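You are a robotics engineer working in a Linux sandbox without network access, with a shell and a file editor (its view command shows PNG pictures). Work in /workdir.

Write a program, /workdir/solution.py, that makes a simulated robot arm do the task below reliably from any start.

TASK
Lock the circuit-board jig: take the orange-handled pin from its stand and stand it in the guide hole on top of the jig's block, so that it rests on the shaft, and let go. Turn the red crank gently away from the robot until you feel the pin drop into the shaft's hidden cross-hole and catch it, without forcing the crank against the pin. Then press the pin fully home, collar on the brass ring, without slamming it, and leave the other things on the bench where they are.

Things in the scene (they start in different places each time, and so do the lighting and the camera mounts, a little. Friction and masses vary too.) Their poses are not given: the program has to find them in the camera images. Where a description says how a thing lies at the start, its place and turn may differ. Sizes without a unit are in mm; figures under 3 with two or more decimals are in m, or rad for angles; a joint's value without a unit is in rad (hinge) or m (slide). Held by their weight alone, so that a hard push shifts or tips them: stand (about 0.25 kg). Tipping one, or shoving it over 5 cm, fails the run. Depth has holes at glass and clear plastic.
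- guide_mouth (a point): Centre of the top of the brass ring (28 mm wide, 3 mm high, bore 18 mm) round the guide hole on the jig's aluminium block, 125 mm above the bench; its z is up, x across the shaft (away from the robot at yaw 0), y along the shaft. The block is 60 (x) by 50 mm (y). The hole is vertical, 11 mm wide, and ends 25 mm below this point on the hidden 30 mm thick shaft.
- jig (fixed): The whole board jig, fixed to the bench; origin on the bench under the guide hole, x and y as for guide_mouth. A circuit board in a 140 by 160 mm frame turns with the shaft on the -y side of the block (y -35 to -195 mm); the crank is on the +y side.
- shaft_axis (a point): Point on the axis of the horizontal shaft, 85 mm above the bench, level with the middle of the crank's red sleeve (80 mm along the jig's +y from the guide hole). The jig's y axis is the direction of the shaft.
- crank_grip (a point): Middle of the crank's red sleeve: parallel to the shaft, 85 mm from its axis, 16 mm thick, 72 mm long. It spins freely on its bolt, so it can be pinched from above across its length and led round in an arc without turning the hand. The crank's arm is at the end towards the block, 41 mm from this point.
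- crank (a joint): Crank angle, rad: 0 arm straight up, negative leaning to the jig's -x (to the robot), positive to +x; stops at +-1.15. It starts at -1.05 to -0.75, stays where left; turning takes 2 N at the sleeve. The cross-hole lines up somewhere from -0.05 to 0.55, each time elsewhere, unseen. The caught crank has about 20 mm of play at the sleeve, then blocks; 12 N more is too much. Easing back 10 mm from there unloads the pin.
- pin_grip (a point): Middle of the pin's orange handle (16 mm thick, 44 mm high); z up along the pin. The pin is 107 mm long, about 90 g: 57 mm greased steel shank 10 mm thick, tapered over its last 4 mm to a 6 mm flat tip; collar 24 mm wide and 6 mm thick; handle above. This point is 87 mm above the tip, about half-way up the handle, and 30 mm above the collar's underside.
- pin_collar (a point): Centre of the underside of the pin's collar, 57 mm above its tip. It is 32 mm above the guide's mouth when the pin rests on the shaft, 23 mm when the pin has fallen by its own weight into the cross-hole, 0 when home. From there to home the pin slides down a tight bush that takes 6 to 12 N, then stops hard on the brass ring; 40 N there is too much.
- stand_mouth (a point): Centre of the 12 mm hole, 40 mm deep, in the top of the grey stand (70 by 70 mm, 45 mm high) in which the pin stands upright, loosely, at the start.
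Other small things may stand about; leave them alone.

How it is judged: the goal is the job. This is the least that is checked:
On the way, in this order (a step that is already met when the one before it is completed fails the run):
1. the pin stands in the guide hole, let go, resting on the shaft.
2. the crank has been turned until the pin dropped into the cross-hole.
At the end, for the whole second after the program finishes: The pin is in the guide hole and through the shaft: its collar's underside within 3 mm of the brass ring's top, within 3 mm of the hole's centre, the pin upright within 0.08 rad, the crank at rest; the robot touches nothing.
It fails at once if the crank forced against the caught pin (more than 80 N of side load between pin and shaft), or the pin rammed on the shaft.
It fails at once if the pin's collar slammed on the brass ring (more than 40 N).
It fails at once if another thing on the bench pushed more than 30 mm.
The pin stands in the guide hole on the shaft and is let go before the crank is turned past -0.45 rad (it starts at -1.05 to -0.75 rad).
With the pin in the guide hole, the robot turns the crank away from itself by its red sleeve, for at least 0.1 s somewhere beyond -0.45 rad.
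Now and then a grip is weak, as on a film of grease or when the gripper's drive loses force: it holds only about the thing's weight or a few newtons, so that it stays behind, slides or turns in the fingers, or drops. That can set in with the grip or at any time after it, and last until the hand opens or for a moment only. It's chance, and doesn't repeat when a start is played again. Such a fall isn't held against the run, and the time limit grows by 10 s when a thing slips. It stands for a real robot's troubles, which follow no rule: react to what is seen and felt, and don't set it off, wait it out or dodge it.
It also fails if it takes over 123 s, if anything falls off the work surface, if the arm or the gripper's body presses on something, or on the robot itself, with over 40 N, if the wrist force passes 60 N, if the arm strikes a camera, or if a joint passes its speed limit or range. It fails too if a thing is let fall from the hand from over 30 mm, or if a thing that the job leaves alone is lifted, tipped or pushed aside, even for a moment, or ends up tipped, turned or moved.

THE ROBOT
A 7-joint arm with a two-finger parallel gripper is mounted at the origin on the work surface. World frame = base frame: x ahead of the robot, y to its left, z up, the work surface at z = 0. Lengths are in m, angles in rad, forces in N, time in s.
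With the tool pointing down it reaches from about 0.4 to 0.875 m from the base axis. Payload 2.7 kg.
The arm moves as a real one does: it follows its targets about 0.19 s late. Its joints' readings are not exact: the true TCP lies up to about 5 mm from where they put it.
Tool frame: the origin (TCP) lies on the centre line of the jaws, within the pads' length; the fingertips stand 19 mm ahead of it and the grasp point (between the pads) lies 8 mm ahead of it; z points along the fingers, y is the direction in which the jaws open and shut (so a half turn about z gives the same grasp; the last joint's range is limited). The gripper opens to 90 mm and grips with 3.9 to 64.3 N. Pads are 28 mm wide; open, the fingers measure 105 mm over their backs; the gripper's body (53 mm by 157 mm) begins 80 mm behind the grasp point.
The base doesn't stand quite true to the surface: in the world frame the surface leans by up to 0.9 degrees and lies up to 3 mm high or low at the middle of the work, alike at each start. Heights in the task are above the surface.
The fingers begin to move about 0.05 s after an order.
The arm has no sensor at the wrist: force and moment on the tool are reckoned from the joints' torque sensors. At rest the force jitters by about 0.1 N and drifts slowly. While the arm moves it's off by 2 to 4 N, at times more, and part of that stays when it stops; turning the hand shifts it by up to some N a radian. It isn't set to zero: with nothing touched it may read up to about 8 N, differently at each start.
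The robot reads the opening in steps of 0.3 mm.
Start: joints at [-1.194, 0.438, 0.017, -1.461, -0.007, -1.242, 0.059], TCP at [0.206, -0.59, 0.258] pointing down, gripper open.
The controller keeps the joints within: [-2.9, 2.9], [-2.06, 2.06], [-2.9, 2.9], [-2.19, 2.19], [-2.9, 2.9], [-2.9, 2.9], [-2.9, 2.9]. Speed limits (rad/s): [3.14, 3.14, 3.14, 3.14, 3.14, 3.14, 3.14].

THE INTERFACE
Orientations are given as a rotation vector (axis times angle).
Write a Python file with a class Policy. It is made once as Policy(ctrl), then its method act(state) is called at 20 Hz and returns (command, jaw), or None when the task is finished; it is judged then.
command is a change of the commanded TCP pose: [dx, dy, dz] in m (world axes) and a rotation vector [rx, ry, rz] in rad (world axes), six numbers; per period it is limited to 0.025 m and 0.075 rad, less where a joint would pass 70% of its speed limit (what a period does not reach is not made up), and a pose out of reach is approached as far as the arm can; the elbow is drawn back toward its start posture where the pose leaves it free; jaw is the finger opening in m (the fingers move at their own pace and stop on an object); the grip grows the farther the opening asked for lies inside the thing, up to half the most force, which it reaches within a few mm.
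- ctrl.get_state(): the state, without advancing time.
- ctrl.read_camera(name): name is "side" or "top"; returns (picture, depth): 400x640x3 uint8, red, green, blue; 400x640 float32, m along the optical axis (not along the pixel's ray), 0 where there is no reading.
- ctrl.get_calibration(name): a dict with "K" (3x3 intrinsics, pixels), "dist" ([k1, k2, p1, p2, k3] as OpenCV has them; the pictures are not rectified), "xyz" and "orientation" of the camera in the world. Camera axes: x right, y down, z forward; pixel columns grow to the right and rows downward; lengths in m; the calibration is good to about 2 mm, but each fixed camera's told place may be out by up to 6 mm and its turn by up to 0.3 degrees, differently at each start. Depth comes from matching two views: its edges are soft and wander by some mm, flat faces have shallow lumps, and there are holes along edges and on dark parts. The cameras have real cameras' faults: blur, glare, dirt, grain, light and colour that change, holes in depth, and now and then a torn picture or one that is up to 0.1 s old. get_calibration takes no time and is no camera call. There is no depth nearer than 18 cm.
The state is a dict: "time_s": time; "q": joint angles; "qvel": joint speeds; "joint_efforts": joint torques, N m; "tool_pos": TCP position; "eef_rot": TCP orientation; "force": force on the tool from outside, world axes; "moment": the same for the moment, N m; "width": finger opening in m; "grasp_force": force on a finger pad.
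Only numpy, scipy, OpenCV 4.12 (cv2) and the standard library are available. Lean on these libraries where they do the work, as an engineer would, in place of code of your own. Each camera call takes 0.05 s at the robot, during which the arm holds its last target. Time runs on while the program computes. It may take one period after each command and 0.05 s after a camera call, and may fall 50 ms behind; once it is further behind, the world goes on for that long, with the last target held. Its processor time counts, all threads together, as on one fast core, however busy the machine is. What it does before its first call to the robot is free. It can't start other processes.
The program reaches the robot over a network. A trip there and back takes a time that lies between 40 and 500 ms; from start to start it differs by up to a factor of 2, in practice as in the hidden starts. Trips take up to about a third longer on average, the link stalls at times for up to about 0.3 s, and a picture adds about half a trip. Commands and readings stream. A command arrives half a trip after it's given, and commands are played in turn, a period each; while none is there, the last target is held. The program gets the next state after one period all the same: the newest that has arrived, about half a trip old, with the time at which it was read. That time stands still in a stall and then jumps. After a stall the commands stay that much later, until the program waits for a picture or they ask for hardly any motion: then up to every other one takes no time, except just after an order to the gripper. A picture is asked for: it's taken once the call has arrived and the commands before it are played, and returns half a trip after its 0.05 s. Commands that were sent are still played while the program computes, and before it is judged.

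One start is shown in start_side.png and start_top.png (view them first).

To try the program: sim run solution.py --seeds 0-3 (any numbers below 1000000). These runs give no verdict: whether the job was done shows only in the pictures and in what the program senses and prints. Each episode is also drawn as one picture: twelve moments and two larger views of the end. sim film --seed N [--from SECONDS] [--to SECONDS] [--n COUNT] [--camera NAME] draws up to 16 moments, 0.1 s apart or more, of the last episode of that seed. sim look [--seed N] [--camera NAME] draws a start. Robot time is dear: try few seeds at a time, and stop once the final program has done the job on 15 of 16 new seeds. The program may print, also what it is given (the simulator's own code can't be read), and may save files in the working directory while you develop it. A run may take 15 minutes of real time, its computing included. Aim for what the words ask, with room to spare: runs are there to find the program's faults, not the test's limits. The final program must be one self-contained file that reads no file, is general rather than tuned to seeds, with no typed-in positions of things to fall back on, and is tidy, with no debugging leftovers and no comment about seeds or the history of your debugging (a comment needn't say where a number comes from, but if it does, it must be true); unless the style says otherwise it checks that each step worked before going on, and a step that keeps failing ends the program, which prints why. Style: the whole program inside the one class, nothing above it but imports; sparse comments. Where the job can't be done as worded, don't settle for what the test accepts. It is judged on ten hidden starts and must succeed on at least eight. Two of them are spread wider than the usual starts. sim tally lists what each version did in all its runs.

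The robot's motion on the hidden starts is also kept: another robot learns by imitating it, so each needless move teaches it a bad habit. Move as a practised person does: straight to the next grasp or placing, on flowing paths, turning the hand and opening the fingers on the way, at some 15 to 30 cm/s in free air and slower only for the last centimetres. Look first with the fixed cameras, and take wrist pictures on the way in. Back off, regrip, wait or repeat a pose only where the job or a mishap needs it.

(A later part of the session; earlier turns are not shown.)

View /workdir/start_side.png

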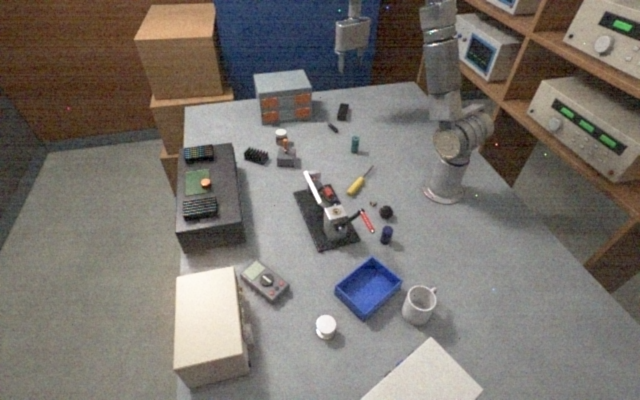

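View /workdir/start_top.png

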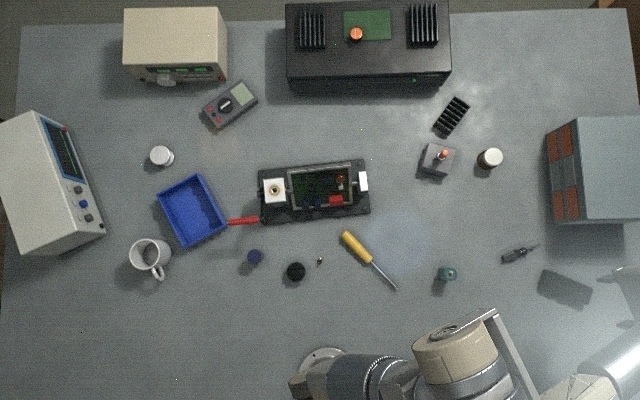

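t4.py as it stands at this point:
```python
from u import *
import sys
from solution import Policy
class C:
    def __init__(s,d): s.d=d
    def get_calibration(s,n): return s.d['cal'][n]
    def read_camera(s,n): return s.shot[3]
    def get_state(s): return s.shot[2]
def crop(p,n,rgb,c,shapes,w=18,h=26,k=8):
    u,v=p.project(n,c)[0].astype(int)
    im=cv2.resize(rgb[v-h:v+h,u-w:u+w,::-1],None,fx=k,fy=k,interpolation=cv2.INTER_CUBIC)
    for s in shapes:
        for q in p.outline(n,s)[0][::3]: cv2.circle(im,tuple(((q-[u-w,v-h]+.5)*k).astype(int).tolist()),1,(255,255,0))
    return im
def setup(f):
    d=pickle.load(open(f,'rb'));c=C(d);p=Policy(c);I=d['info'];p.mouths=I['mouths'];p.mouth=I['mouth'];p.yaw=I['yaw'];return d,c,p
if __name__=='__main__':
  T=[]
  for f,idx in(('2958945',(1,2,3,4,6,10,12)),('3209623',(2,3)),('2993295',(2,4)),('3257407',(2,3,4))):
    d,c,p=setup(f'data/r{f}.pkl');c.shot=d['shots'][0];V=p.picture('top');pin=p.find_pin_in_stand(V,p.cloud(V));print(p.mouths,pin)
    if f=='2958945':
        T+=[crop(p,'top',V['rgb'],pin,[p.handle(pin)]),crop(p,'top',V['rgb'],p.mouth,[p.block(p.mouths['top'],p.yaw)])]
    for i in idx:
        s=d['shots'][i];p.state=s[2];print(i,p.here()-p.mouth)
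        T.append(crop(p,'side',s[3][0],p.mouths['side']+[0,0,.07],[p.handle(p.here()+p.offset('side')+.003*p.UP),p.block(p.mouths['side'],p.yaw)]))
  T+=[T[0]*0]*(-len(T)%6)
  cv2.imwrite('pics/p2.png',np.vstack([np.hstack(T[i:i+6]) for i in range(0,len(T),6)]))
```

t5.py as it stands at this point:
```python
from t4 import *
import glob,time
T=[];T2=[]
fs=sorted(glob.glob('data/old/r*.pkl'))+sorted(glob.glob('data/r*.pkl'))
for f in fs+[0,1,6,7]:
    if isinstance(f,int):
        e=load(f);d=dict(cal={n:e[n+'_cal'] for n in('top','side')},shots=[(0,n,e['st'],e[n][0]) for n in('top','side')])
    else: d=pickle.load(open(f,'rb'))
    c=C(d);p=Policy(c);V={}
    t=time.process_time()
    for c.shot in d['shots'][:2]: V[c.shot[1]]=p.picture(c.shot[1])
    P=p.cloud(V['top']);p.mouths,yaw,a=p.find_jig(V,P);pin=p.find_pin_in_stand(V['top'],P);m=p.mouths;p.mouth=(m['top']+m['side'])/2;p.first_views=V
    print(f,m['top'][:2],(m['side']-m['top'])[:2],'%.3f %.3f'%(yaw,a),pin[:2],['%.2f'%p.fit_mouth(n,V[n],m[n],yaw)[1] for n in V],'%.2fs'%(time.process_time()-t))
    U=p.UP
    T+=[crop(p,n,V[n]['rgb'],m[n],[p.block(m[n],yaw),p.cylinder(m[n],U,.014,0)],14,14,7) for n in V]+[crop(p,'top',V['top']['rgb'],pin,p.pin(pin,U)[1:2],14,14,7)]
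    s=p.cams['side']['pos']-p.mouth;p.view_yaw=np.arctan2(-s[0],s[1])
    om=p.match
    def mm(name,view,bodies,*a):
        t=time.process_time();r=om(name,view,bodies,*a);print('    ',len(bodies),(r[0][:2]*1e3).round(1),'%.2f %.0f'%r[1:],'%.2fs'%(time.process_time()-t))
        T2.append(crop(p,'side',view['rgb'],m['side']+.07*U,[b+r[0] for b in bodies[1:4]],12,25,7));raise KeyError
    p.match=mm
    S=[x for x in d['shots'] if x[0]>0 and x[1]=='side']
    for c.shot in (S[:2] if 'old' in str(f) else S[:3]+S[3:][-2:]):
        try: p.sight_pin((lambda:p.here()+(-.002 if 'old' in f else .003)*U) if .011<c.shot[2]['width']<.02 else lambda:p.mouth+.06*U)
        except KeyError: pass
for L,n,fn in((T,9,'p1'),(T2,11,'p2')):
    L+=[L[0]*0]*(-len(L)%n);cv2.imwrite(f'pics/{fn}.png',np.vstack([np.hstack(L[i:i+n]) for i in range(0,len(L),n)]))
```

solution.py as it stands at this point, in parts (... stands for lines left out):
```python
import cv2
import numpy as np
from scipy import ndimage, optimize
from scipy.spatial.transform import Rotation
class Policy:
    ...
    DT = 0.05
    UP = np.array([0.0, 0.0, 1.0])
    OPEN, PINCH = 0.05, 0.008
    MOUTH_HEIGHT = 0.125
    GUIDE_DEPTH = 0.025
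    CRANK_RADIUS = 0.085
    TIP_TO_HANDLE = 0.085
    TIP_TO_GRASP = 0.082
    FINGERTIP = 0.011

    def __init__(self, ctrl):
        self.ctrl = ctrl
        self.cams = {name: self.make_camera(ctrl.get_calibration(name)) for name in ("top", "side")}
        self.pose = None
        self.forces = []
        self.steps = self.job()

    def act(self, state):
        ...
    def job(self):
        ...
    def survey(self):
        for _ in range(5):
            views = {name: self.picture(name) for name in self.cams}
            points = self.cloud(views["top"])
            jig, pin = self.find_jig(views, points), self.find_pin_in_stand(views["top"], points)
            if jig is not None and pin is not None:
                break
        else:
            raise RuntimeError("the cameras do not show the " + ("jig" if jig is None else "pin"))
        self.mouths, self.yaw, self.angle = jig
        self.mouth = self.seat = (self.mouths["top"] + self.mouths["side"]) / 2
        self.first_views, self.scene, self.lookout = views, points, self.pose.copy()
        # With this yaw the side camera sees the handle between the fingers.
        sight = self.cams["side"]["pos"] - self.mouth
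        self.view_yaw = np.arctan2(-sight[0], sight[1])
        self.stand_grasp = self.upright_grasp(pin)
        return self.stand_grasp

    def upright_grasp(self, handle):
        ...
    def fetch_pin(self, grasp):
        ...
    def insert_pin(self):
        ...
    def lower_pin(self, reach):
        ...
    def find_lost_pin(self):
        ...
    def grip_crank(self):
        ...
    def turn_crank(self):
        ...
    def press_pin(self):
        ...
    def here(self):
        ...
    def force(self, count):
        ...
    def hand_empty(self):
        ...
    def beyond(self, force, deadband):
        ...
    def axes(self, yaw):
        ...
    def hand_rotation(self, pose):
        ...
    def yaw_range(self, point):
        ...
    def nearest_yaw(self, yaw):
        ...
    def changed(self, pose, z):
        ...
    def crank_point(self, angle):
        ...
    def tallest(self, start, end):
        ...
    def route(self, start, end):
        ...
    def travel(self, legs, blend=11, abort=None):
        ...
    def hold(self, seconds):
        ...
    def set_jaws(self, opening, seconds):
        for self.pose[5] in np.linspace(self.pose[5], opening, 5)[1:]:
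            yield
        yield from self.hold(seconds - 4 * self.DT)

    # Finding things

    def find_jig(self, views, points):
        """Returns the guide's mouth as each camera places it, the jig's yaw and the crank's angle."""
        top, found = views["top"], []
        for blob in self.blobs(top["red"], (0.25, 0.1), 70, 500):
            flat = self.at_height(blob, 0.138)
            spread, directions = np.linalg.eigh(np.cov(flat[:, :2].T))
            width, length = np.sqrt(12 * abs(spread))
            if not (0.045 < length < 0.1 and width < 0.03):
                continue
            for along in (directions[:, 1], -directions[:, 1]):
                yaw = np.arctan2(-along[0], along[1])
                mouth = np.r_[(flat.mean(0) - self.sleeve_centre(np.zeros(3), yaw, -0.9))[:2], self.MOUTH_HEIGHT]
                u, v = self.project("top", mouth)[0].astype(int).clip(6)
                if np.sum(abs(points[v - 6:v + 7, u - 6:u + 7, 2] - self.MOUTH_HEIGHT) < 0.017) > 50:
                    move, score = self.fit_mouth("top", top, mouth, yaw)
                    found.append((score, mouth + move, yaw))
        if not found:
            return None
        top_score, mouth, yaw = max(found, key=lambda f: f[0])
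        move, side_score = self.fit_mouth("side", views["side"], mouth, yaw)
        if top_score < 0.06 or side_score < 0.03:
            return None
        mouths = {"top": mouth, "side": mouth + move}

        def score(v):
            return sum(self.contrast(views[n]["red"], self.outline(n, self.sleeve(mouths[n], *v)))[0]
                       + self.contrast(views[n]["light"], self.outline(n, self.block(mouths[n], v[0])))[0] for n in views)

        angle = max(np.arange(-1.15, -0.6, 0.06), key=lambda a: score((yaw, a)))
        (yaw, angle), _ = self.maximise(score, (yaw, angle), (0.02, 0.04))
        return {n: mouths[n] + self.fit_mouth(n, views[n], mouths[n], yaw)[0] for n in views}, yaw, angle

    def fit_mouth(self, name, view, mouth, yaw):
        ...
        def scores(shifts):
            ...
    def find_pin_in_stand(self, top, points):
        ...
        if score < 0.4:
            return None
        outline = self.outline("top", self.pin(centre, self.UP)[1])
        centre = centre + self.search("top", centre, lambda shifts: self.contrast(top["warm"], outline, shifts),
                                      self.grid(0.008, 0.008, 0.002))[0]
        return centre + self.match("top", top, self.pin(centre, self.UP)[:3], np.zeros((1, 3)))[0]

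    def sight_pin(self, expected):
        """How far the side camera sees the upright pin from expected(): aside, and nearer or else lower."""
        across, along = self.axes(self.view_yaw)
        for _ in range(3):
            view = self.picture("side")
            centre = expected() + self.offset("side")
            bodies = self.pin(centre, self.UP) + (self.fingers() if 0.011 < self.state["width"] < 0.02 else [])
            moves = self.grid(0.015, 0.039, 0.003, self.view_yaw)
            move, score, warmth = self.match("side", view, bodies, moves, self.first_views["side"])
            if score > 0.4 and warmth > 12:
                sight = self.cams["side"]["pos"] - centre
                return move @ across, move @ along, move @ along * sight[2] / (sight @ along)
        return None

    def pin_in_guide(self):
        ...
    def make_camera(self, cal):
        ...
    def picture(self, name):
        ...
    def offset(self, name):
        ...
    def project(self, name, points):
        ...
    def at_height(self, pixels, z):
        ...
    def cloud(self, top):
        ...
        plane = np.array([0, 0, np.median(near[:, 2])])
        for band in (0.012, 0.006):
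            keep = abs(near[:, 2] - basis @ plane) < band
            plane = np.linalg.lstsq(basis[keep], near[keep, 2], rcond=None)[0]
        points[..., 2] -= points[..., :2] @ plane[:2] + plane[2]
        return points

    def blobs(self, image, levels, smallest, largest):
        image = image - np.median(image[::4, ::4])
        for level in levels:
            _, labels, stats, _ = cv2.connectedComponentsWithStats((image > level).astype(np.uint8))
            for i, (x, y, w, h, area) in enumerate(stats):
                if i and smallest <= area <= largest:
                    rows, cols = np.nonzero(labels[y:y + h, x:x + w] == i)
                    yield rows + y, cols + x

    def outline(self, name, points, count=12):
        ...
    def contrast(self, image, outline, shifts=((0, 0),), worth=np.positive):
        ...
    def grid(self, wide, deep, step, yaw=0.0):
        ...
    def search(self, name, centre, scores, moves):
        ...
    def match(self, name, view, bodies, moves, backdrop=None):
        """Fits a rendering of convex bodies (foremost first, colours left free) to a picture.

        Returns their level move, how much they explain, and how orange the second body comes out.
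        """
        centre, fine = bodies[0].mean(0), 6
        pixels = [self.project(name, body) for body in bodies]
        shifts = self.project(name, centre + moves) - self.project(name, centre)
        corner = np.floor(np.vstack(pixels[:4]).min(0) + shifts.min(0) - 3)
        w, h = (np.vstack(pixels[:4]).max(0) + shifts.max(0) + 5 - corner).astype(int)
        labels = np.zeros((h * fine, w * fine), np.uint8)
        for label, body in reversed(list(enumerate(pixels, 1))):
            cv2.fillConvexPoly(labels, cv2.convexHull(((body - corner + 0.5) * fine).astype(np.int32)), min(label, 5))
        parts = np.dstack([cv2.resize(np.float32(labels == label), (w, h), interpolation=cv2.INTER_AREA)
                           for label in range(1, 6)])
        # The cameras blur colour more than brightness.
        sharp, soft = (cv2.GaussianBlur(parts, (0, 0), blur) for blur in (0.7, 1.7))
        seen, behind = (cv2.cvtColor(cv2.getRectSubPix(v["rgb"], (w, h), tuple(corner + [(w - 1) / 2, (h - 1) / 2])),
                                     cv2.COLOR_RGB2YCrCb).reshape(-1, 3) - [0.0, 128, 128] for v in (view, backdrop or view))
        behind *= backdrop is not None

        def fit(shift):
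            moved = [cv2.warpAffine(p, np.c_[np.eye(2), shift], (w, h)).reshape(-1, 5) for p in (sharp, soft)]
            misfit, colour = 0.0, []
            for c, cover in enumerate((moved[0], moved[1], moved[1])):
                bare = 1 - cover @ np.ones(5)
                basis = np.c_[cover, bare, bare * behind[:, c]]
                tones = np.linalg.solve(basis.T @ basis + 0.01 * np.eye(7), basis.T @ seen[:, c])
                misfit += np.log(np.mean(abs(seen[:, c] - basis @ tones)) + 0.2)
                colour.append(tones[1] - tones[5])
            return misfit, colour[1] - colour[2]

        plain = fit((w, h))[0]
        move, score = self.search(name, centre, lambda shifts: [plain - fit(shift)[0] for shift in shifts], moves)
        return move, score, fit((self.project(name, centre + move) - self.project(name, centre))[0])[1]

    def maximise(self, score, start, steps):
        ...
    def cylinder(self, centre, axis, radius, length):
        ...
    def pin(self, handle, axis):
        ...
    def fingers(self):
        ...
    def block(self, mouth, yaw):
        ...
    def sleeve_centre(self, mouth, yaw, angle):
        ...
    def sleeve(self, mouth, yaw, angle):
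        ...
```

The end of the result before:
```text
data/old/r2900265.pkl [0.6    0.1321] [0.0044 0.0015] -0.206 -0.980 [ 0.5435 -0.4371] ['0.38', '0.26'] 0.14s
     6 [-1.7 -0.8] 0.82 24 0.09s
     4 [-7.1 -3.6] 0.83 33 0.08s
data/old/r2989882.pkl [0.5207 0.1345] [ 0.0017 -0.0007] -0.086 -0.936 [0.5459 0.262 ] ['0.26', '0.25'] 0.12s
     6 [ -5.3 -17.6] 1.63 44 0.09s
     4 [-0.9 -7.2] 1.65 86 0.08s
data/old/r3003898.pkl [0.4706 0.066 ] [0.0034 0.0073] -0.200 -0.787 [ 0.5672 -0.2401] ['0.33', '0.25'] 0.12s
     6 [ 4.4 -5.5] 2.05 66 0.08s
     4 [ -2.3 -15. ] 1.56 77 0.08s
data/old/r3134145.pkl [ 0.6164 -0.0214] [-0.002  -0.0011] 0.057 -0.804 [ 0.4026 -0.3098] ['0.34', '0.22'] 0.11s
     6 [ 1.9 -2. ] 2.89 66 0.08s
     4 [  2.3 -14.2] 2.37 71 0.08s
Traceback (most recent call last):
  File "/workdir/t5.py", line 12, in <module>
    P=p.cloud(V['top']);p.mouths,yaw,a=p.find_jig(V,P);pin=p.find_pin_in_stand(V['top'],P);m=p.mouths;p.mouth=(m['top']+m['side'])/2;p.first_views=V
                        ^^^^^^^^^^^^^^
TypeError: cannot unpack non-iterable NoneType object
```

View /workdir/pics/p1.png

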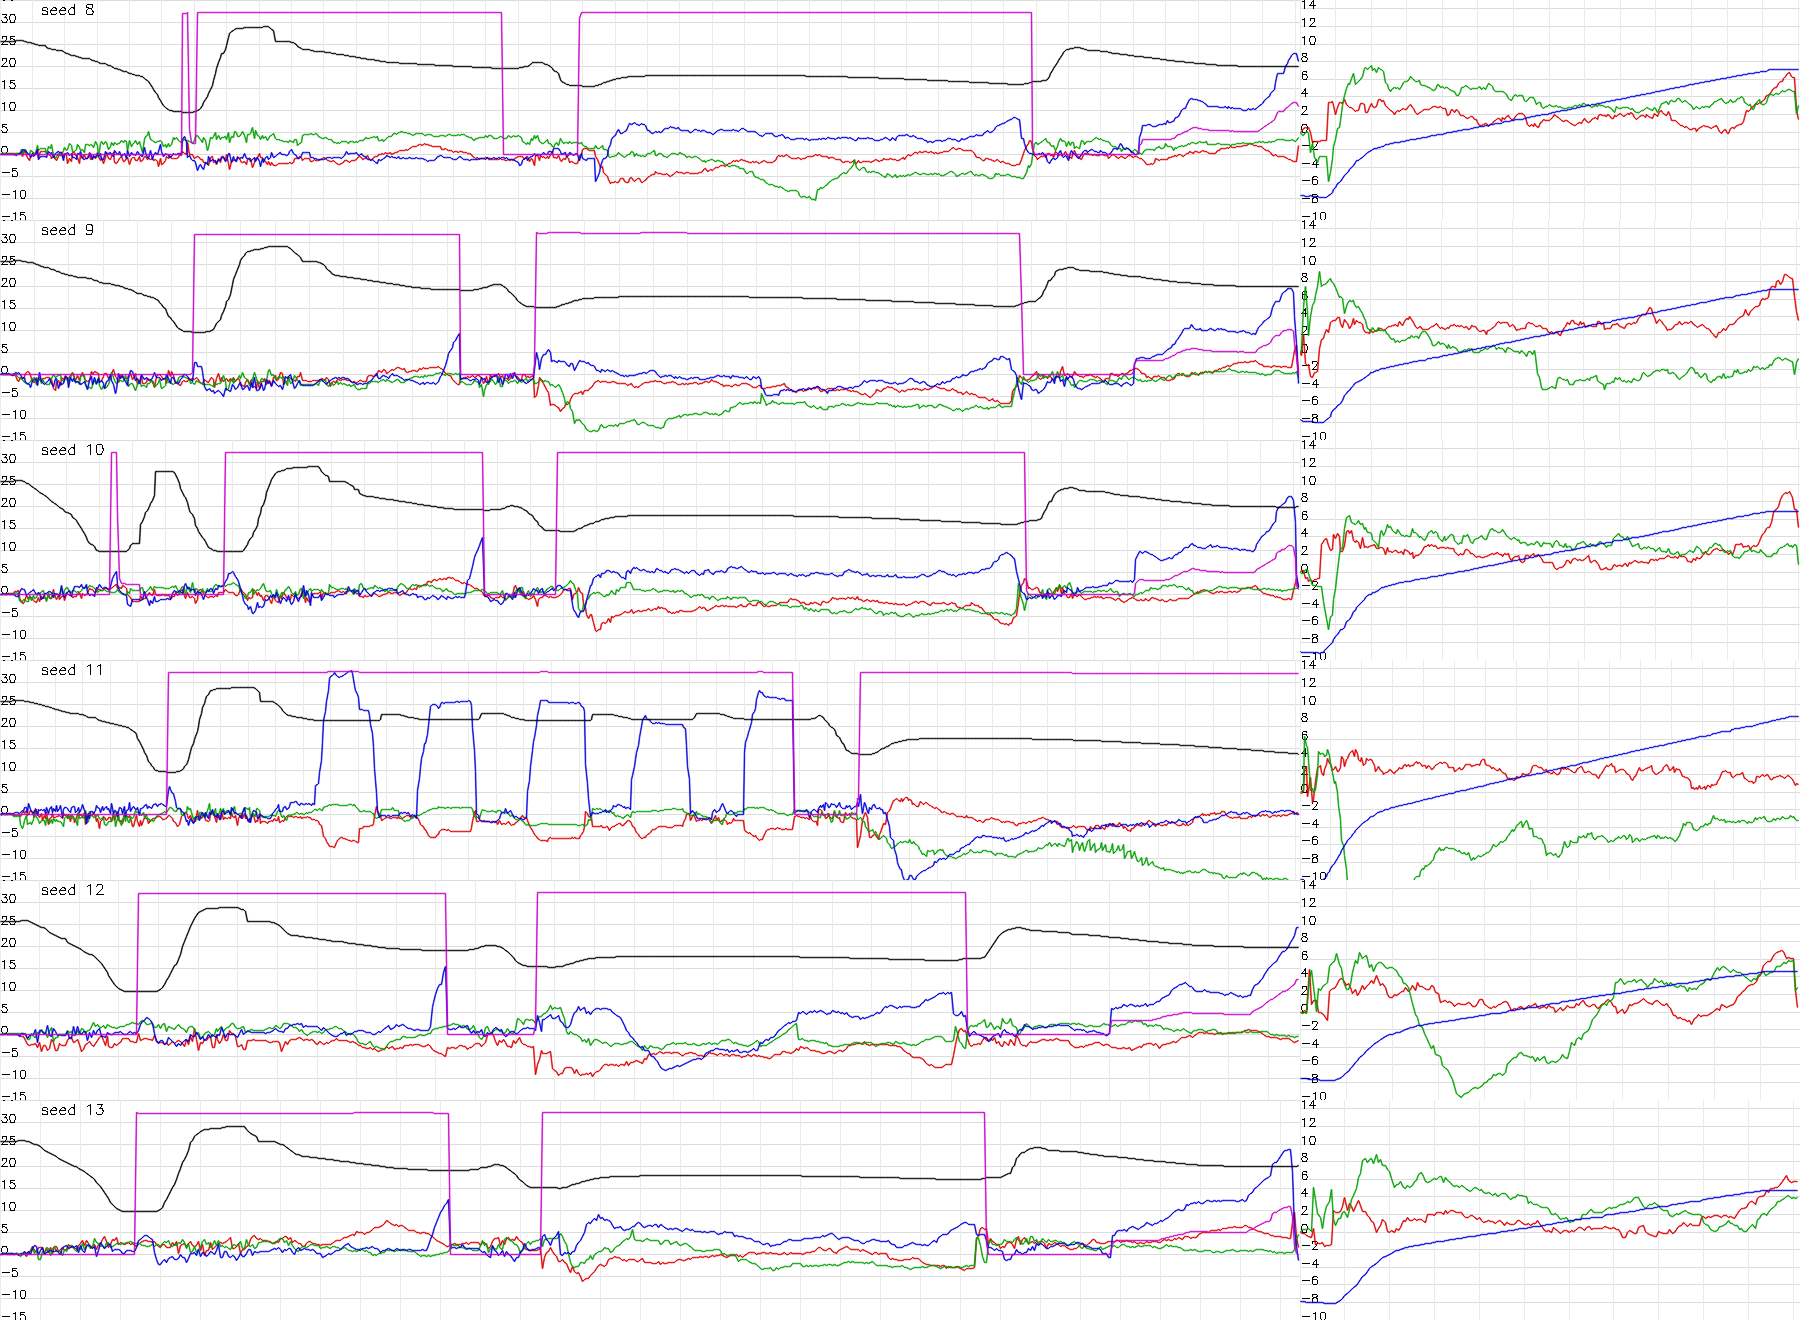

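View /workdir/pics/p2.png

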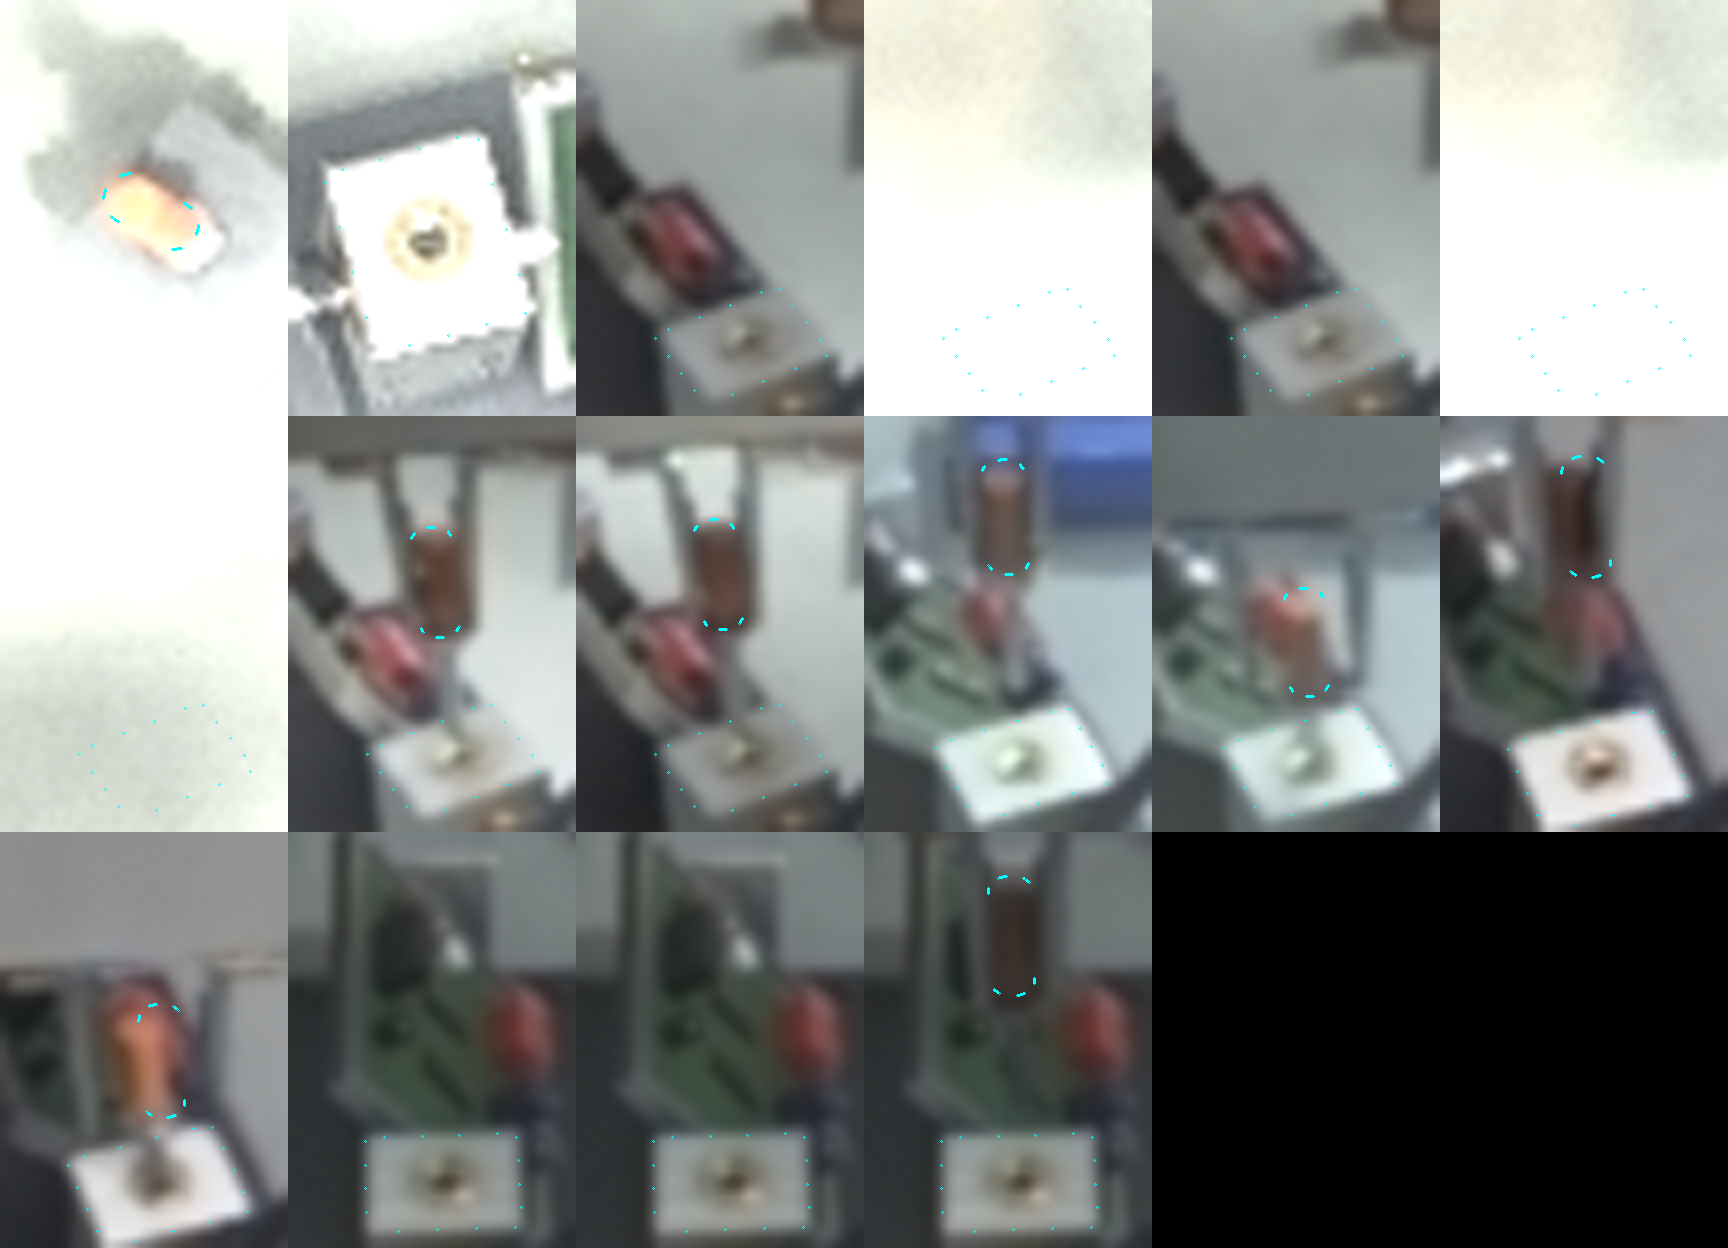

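```bash
cd /workdir; cat > t6.py <<'E'
from t4 import *
d,c,p=setup('data/r2958945.pkl');R=[]
for c.shot in d['shots'][:2]:
    V=p.picture(c.shot[1]);P=cloud(d['cal'][c.shot[1]],V['depth'])
    hm=cv2.applyColorMap(np.clip(P[...,2]/.16*255,0,255).astype('u1'),cv2.COLORMAP_TURBO);hm[V['depth']==0]=0
    R.append(np.hstack([V['rgb'][...,::-1],cv2.cvtColor(np.clip(V['red']*600+30,0,255).astype('u1'),8),hm]))
cv2.imwrite('pics/p3.png',np.vstack(R))
E
python3 t6.py
```

View /workdir/pics/p3.png

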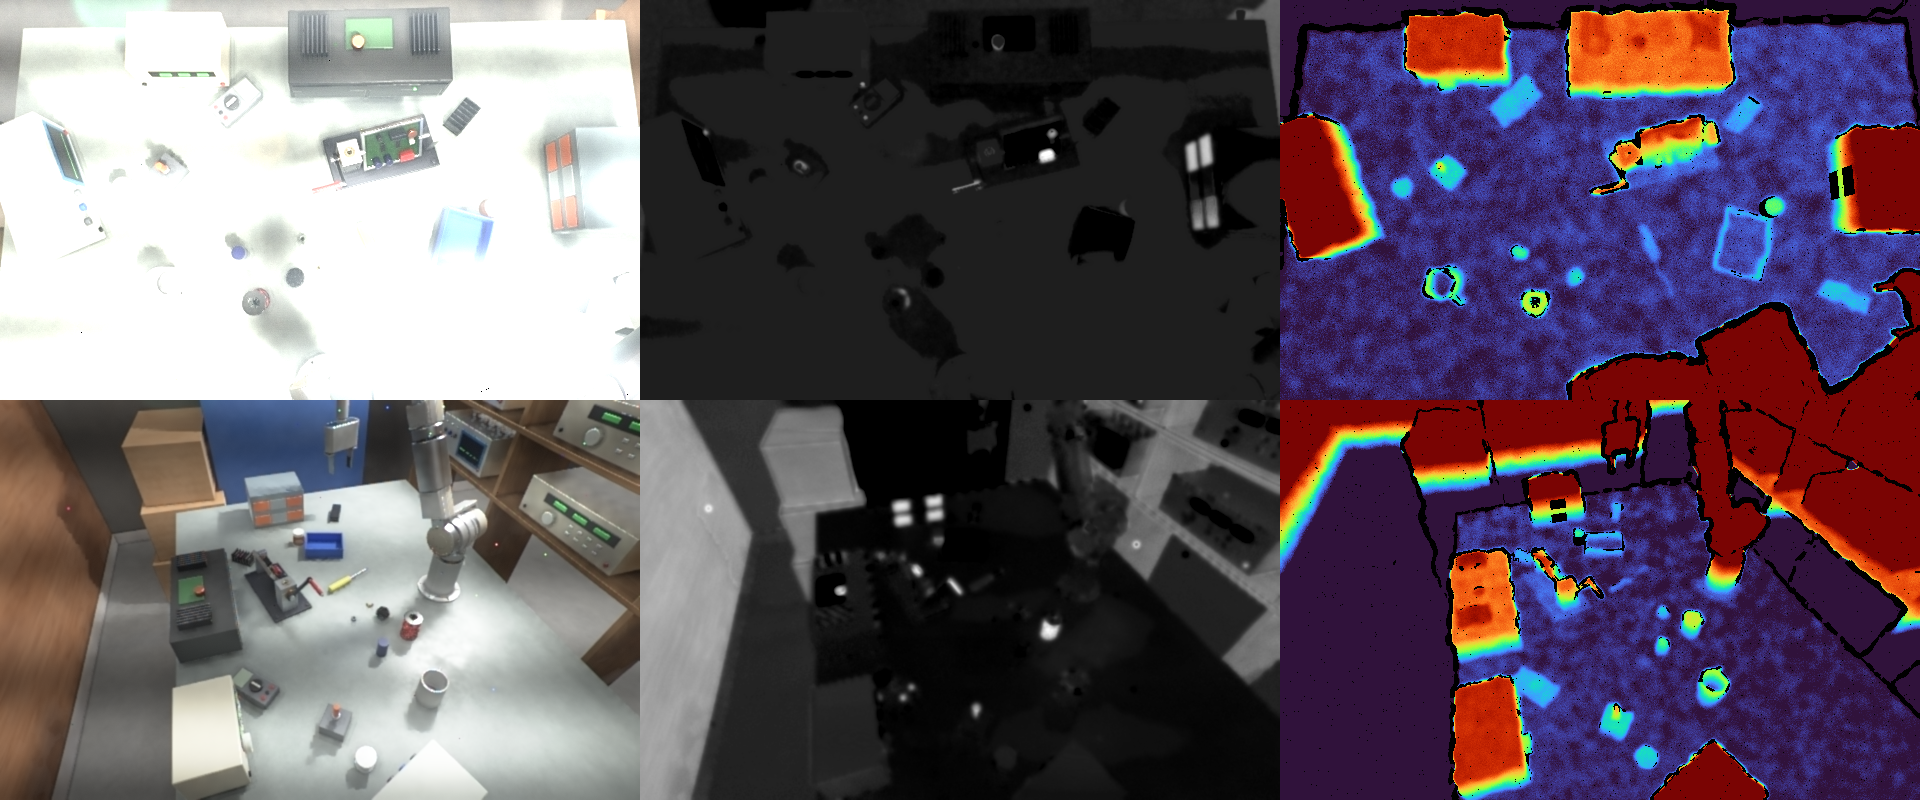

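```bash
cd /workdir; python3 - <<'E'
s=open('solution.py').read()
a=s.index('    def find_jig');b=s.index('    def sight_pin')
s=s[:a]+'''    def find_jig(self, views, relief):
        """Returns the guide's mouth as each camera places it, the jig's yaw and the crank's angle."""
        half, found = 52, []
        cells = np.dstack(np.mgrid[-half:half + 1, -half:half + 1]) * self.CELL
        for yaw in np.arange(-1.2, 1.21, 0.08):
            x, y = (cells @ axis[:2] for axis in self.axes(yaw))
            block = (abs(x) < 0.03) & (abs(y) < 0.03)
            board = (abs(x) < 0.045) & (y < -0.035)
            sleeve = (abs(x + 0.067) < 0.008) & (abs(y - 0.08) < 0.036)
            model = np.select([block, board, sleeve], [0.122, 0.095 + 1.1 * x, 0.1], 0.01)
            mask = (abs(x) < 0.085) & (y > -0.19) & (y < 0.11)
            misfit = cv2.matchTemplate(relief, np.float32(model), cv2.TM_SQDIFF, mask=np.float32(mask)) / mask.sum()
            cell = np.unravel_index(np.argmin(misfit), misfit.shape)
            found.append((misfit[cell], yaw, self.cell_centre(np.add(cell, half), self.MOUTH_HEIGHT)))
        misfit, yaw, mouth = min(found, key=lambda f: f[0])
        if misfit > 0.035 ** 2:
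            return None
        mouths = {"top": self.fit_mouth("top", views["top"], mouth, yaw, 0.014)}
        mouths["side"] = self.fit_mouth("side", views["side"], mouths["top"], yaw, 0.02)

        def score(v):
            return sum(self.contrast(views[n]["red"], self.outline(n, self.sleeve(mouths[n], *v)))[0]
                       + self.contrast(views[n]["light"], self.outline(n, self.block(mouths[n], v[0])), worth=abs)[0]
                       for n in views)

        rough = max(((yaw + turn, a) for turn in (-0.08, 0, 0.08) for a in np.arange(-1.1, -0.65, 0.1)), key=score)
        (yaw, angle), _ = self.maximise(score, rough, (0.02, 0.04))
        mouths = {n: self.fit_mouth(n, views[n], mouths[n], yaw, 0.004) for n in views}
        if np.linalg.norm(mouths["top"] - mouths["side"]) > 0.025 or not -1.2 < angle < -0.6:
            return None
        return mouths, yaw, np.clip(angle, -1.05, -0.75)

    def fit_mouth(self, name, view, mouth, yaw, reach):
        """Fits the edges of the block's top and the yellower ring on it."""
        block = self.outline(name, self.block(mouth, yaw))
        ring = self.outline(name, self.cylinder(mouth - 0.0015 * self.UP, self.UP, 0.014, 0.003), 2)

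        def scores(shifts):
            return (self.contrast(view["light"], block, shifts, lambda step: np.maximum(step, -0.7 * step))
                    + self.contrast(view["warm"], ring, shifts))

        return mouth + self.search(name, mouth, scores, self.grid(reach, reach, 0.002))[0]

    def find_pin_in_stand(self, views, relief):
        """Centre of the orange handle that has the stand's top around it and the bench beyond."""
        radius = np.hypot(*np.mgrid[-18:19, -18:19]) * self.CELL

        def share(where, inner, outer):
            ring = np.float32((radius >= inner) & (radius < outer))
            return cv2.filter2D(np.float32(where), -1, ring / ring.sum())

        fit = (share(abs(relief - 0.045) < 0.01, 0.016, 0.034) * share(relief < 0.025, 0.052, 0.07)
               * np.minimum(1, 5 * share((relief > 0.06) & (relief < 0.125), 0, 0.012)))
        if fit.max() < 0.25:
            return None
        rough = self.cell_centre(np.unravel_index(np.argmax(fit), fit.shape), 0.09) - self.offset("top")
        for name, view in views.items():
            centre = rough + self.offset(name)
            outline = self.outline(name, self.pin(centre, self.UP)[1])
            move, score = self.search(name, centre, lambda shifts: self.contrast(view["warm"], outline, shifts),
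                                      self.grid(0.012, 0.012, 0.002))
            if score > 0.04:
                centre = centre + move
                return rough + move + self.match(name, view, self.pin(centre, self.UP)[:3], np.zeros((1, 3)))[0]
        return None

'''+s[b:]
s=s.replace('''            points = self.cloud(views["top"])
            jig, pin = self.find_jig(views, points), self.find_pin_in_stand(views["top"], points)
            if jig is not None and pin is not None:
                break
''','''            points = self.cloud(views["top"])
            relief = self.relief(points)
            jig = self.find_jig(views, relief)
            if jig is None:
                continue
            self.mouths, self.yaw, self.angle = jig
            self.mouth = self.seat = (self.mouths["top"] + self.mouths["side"]) / 2
            pin = self.find_pin_in_stand(views, relief)
            if pin is not None:
                break
''').replace('''        self.mouths, self.yaw, self.angle = jig
        self.mouth = self.seat = (self.mouths["top"] + self.mouths["side"]) / 2
        self.first''','        self.first')
s=s.replace('''    def blobs(''','''    def relief(self, points):
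        """Height map of what lies ahead of the robot; unseen cells count as bench."""
        points = points[np.isfinite(points[..., 2])]
        cells = np.round((points[:, :2] - self.MAP_CORNER) / self.CELL).astype(int)
        inside = np.all((cells >= 0) & (cells < self.MAP_SHAPE), axis=1)
        heights = np.zeros(self.MAP_SHAPE, np.float32)
        np.maximum.at(heights, tuple(cells[inside].T), np.float32(points[inside, 2]).clip(0, 0.2))
        return heights

    def cell_centre(self, cell, z):
        return np.r_[np.multiply(cell, self.CELL) + self.MAP_CORNER, z]

    def blobs(''')
s=s.replace("    FINGERTIP = 0.011\n","    FINGERTIP = 0.011\n    CELL, MAP_CORNER, MAP_SHAPE = 0.004, (0.08, -0.76), (250, 380)\n")
s=s.replace('''        sharp, soft = (cv2.GaussianBlur(parts, (0, 0), blur) for blur in (0.7, 1.7))
''','''        sharp = cv2.GaussianBlur(parts, (0, 0), 0.7)
        soft = cv2.GaussianBlur(np.dstack([parts[..., :2].sum(2), parts[..., 2:].sum(2)]), (0, 0), 1.7)
''').replace("(w, h)).reshape(-1, 5) for","(w, h)).reshape(w * h, -1) for").replace("1 - cover @ np.ones(5)","1 - cover.sum(1)").replace("np.eye(7)","np.eye(basis.shape[1])").replace("tones[1] - tones[5]","tones[0] - tones[-2]")
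s=s.replace("# The cameras blur colour more than brightness.","# Each part has its own brightness; colour is blurred more and only tells orange from metal.")
open('solution.py','w').write(s)
t=open('t5.py').read()
t=t.replace("P=p.cloud(V['top']);p.mouths,yaw,a=p.find_jig(V,P);pin=p.find_pin_in_stand(V['top'],P);m=p.mouths;p.mouth=(m['top']+m['side'])/2;","P=p.relief(p.cloud(V['top']));p.mouths,yaw,a=p.find_jig(V,P);m=p.mouths;p.mouth=(m['top']+m['side'])/2;pin=p.find_pin_in_stand(V,P)+p.offset('top');").replace("['%.2f'%p.fit_mouth(n,V[n],m[n],yaw)[1] for n in V],","")
t=t.replace("T=[];","""def tr(fr,ev,arg):
    l=fr.f_locals if ev=='return' and fr.f_code.co_name.startswith('find_') else {}
    if 'misfit' in l: print('jig rms %.3f'%l['misfit']**.5,(l['mouths']['top']-l['mouth'])[:2],'%.2f'%(l['yaw']-min(l['found'],key=lambda f:f[0])[1]),end=' ')
    if 'share' in l:
        f=l['fit'].copy();i,j=np.unravel_index(f.argmax(),f.shape);m=f.max();f[i-10:i+10,j-10:j+10]=0;print('stand %.2f/%.2f %.2f'%(m,f.max(),l['score']),l['move'][:2])
sys.setprofile(tr)
T=[];""",1)
open('t5.py','w').write(t)
E
export OMP_NUM_THREADS=1 OPENBLAS_NUM_THREADS=1; rm pics/p?.png; python3 t5.py
```

View /workdir/pics/p1.png

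View /workdir/pics/p2.png

```text
jig rms 0.029 [-0.0001  0.0001] 0.03 stand 0.72/0.33 0.16 [0.0013 0.0014]
data/old/r2900265.pkl [0.5999 0.1321] [0.004  0.0013] -0.212 -0.981 [ 0.5442 -0.4383] 0.28s
     6 [-1.1  0.4] 0.84 25 0.13s
     4 [-6.5 -7.5] 0.78 35 0.13s
jig rms 0.028 [-0.0031 -0.0015] 0.07 stand 0.75/0.27 0.13 [ 0.0002 -0.0013]
data/old/r2989882.pkl [0.5209 0.1345] [ 0.0014 -0.0008] -0.087 -0.937 [0.5465 0.2625] 0.28s
     6 [-2.5 -6.3] 1.60 42 0.13s
     4 [-0.3 -5.1] 1.57 84 0.12s
jig rms 0.030 [-0.0012  0.0028] -0.04 stand 0.80/0.28 0.15 [ 0.003  -0.0019]
data/old/r3003898.pkl [0.4708 0.0668] [0.0031 0.0063] -0.198 -0.785 [ 0.5679 -0.2407] 0.28s
     6 [ 5.7 -2.5] 1.96 64 0.13s
     4 [ 0.4 -6. ] 1.46 77 0.12s
jig rms 0.032 [-0.0072 -0.0008] 0.06 stand 0.84/0.32 0.16 [-0.0026 -0.0001]
data/old/r3134145.pkl [ 0.6168 -0.0208] [-0.0024 -0.0019] 0.058 -0.809 [ 0.4031 -0.3115] 0.26s
     6 [2.6 2.9] 2.84 64 0.11s
     4 [ 3.5 -2.8] 2.24 69 0.10s
jig rms 0.029 [ 0.0067 -0.0002] 0.02 stand 0.83/0.32 0.11 [0.0078 0.0028]
data/r2958945.pkl [ 0.5707 -0.0642] [ 0.0122 -0.0064] 0.264 -0.885 [0.545  0.4169] 0.28s
     6 [-0.6 -6.4] 1.79 22 0.12s
     6 [0.6 3. ] 1.37 28 0.11s
     6 [-1.3 -1. ] 1.78 28 0.12s
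     6 [-2.  -8.5] 1.55 29 0.12s
     4 [ 9.6 -5. ] 1.16 37 0.12s
jig rms 0.033 [-0.005   0.0071] -0.01 stand 0.81/0.20 0.08 [-0.0024  0.0008]
data/r2993295.pkl [0.619  0.0751] [-0.0045  0.0064] 0.154 -0.798 [0.4254 0.3842] 0.29s
     6 [ 5. -0.] 1.24 11 0.14s
     6 [4.4 2.2] 1.33 14 0.14s
     4 [ 1.8 -5.6] 1.94 58 0.14s
jig rms 0.028 [-0.0039  0.0018] -0.02 stand 0.85/0.24 0.13 [0.0021 0.0029]
data/r3086116.pkl [0.4761 0.0778] [ 0.0022 -0.0059] -0.185 -0.775 [ 0.4366 -0.2354] 0.33s
     6 [-1.7 -4.7] 1.68 21 0.13s
     4 [ -4.8 -14.1] 0.75 31 0.13s
jig rms 0.034 [0.0022 0.0002] -0.09 stand 0.75/0.25 0.16 [ 0.0017 -0.0013]
data/r3209623.pkl [ 0.5782 -0.0118] [-0.0052 -0.0089] 0.149 -0.750 [0.5212 0.3418] 0.27s
     6 [1.6 2. ] 1.32 19 0.12s
     4 [ 0.7 -6.6] 0.40 26 0.11s
jig rms 0.030 [-0.0037  0.0002] 0.04 stand 0.82/0.21 0.15 [-0.0002 -0.0008]
data/r3232404.pkl [0.6083 0.0682] [-0.0089 -0.0074] -0.116 -0.816 [ 0.5079 -0.2629] 0.25s
     6 [2.3 4.7] 2.05 43 0.12s
     4 [-1.4 -5.8] 1.70 54 0.11s
jig rms 0.029 [-0.0022 -0.0005] -0.01 stand 0.84/0.27 0.15 [ 0.0008 -0.    ]
data/r3257407.pkl [0.5858 0.0915] [-0.0009  0.0061] -0.170 -0.939 [ 0.4064 -0.2394] 0.25s
     4 [15.9 -7.3] -0.27 -3 0.11s
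     4 [16.2 -6.7] -0.27 -3 0.10s
     6 [0.5 7.2] 1.19 12 0.11s
     4 [-1.4 -7.1] 0.45 16 0.11s
jig rms 0.025 [-0.0047  0.0001] 0.01 stand 0.79/0.20 0.16 [ 0.0035 -0.0076]
0 [0.4913 0.0281] [-0.006   0.0006] -0.234 -0.852 [ 0.5712 -0.41  ] 0.24s
jig rms 0.028 [-0.0044 -0.0007] 0.08 stand 0.73/0.26 0.16 [-0.002   0.0007]
1 [0.5356 0.0873] [ 0.0042 -0.0101] 0.243 -0.849 [ 0.5174 -0.4307] 0.25s
jig rms 0.028 [0.0036 0.0041] -0.02 stand 0.83/0.29 0.16 [-0.0021 -0.0009]
6 [0.6316 0.0121] [0.0008 0.0003] -0.021 -0.900 [0.5124 0.3875] 0.25s
jig rms 0.032 [-0.0028  0.0014] 0.03 stand 0.82/0.28 0.16 [0.0031 0.0027]
7 [ 0.5252 -0.0026] [0.0032 0.0001] -0.130 -0.869 [ 0.5152 -0.4411] 0.26s
```

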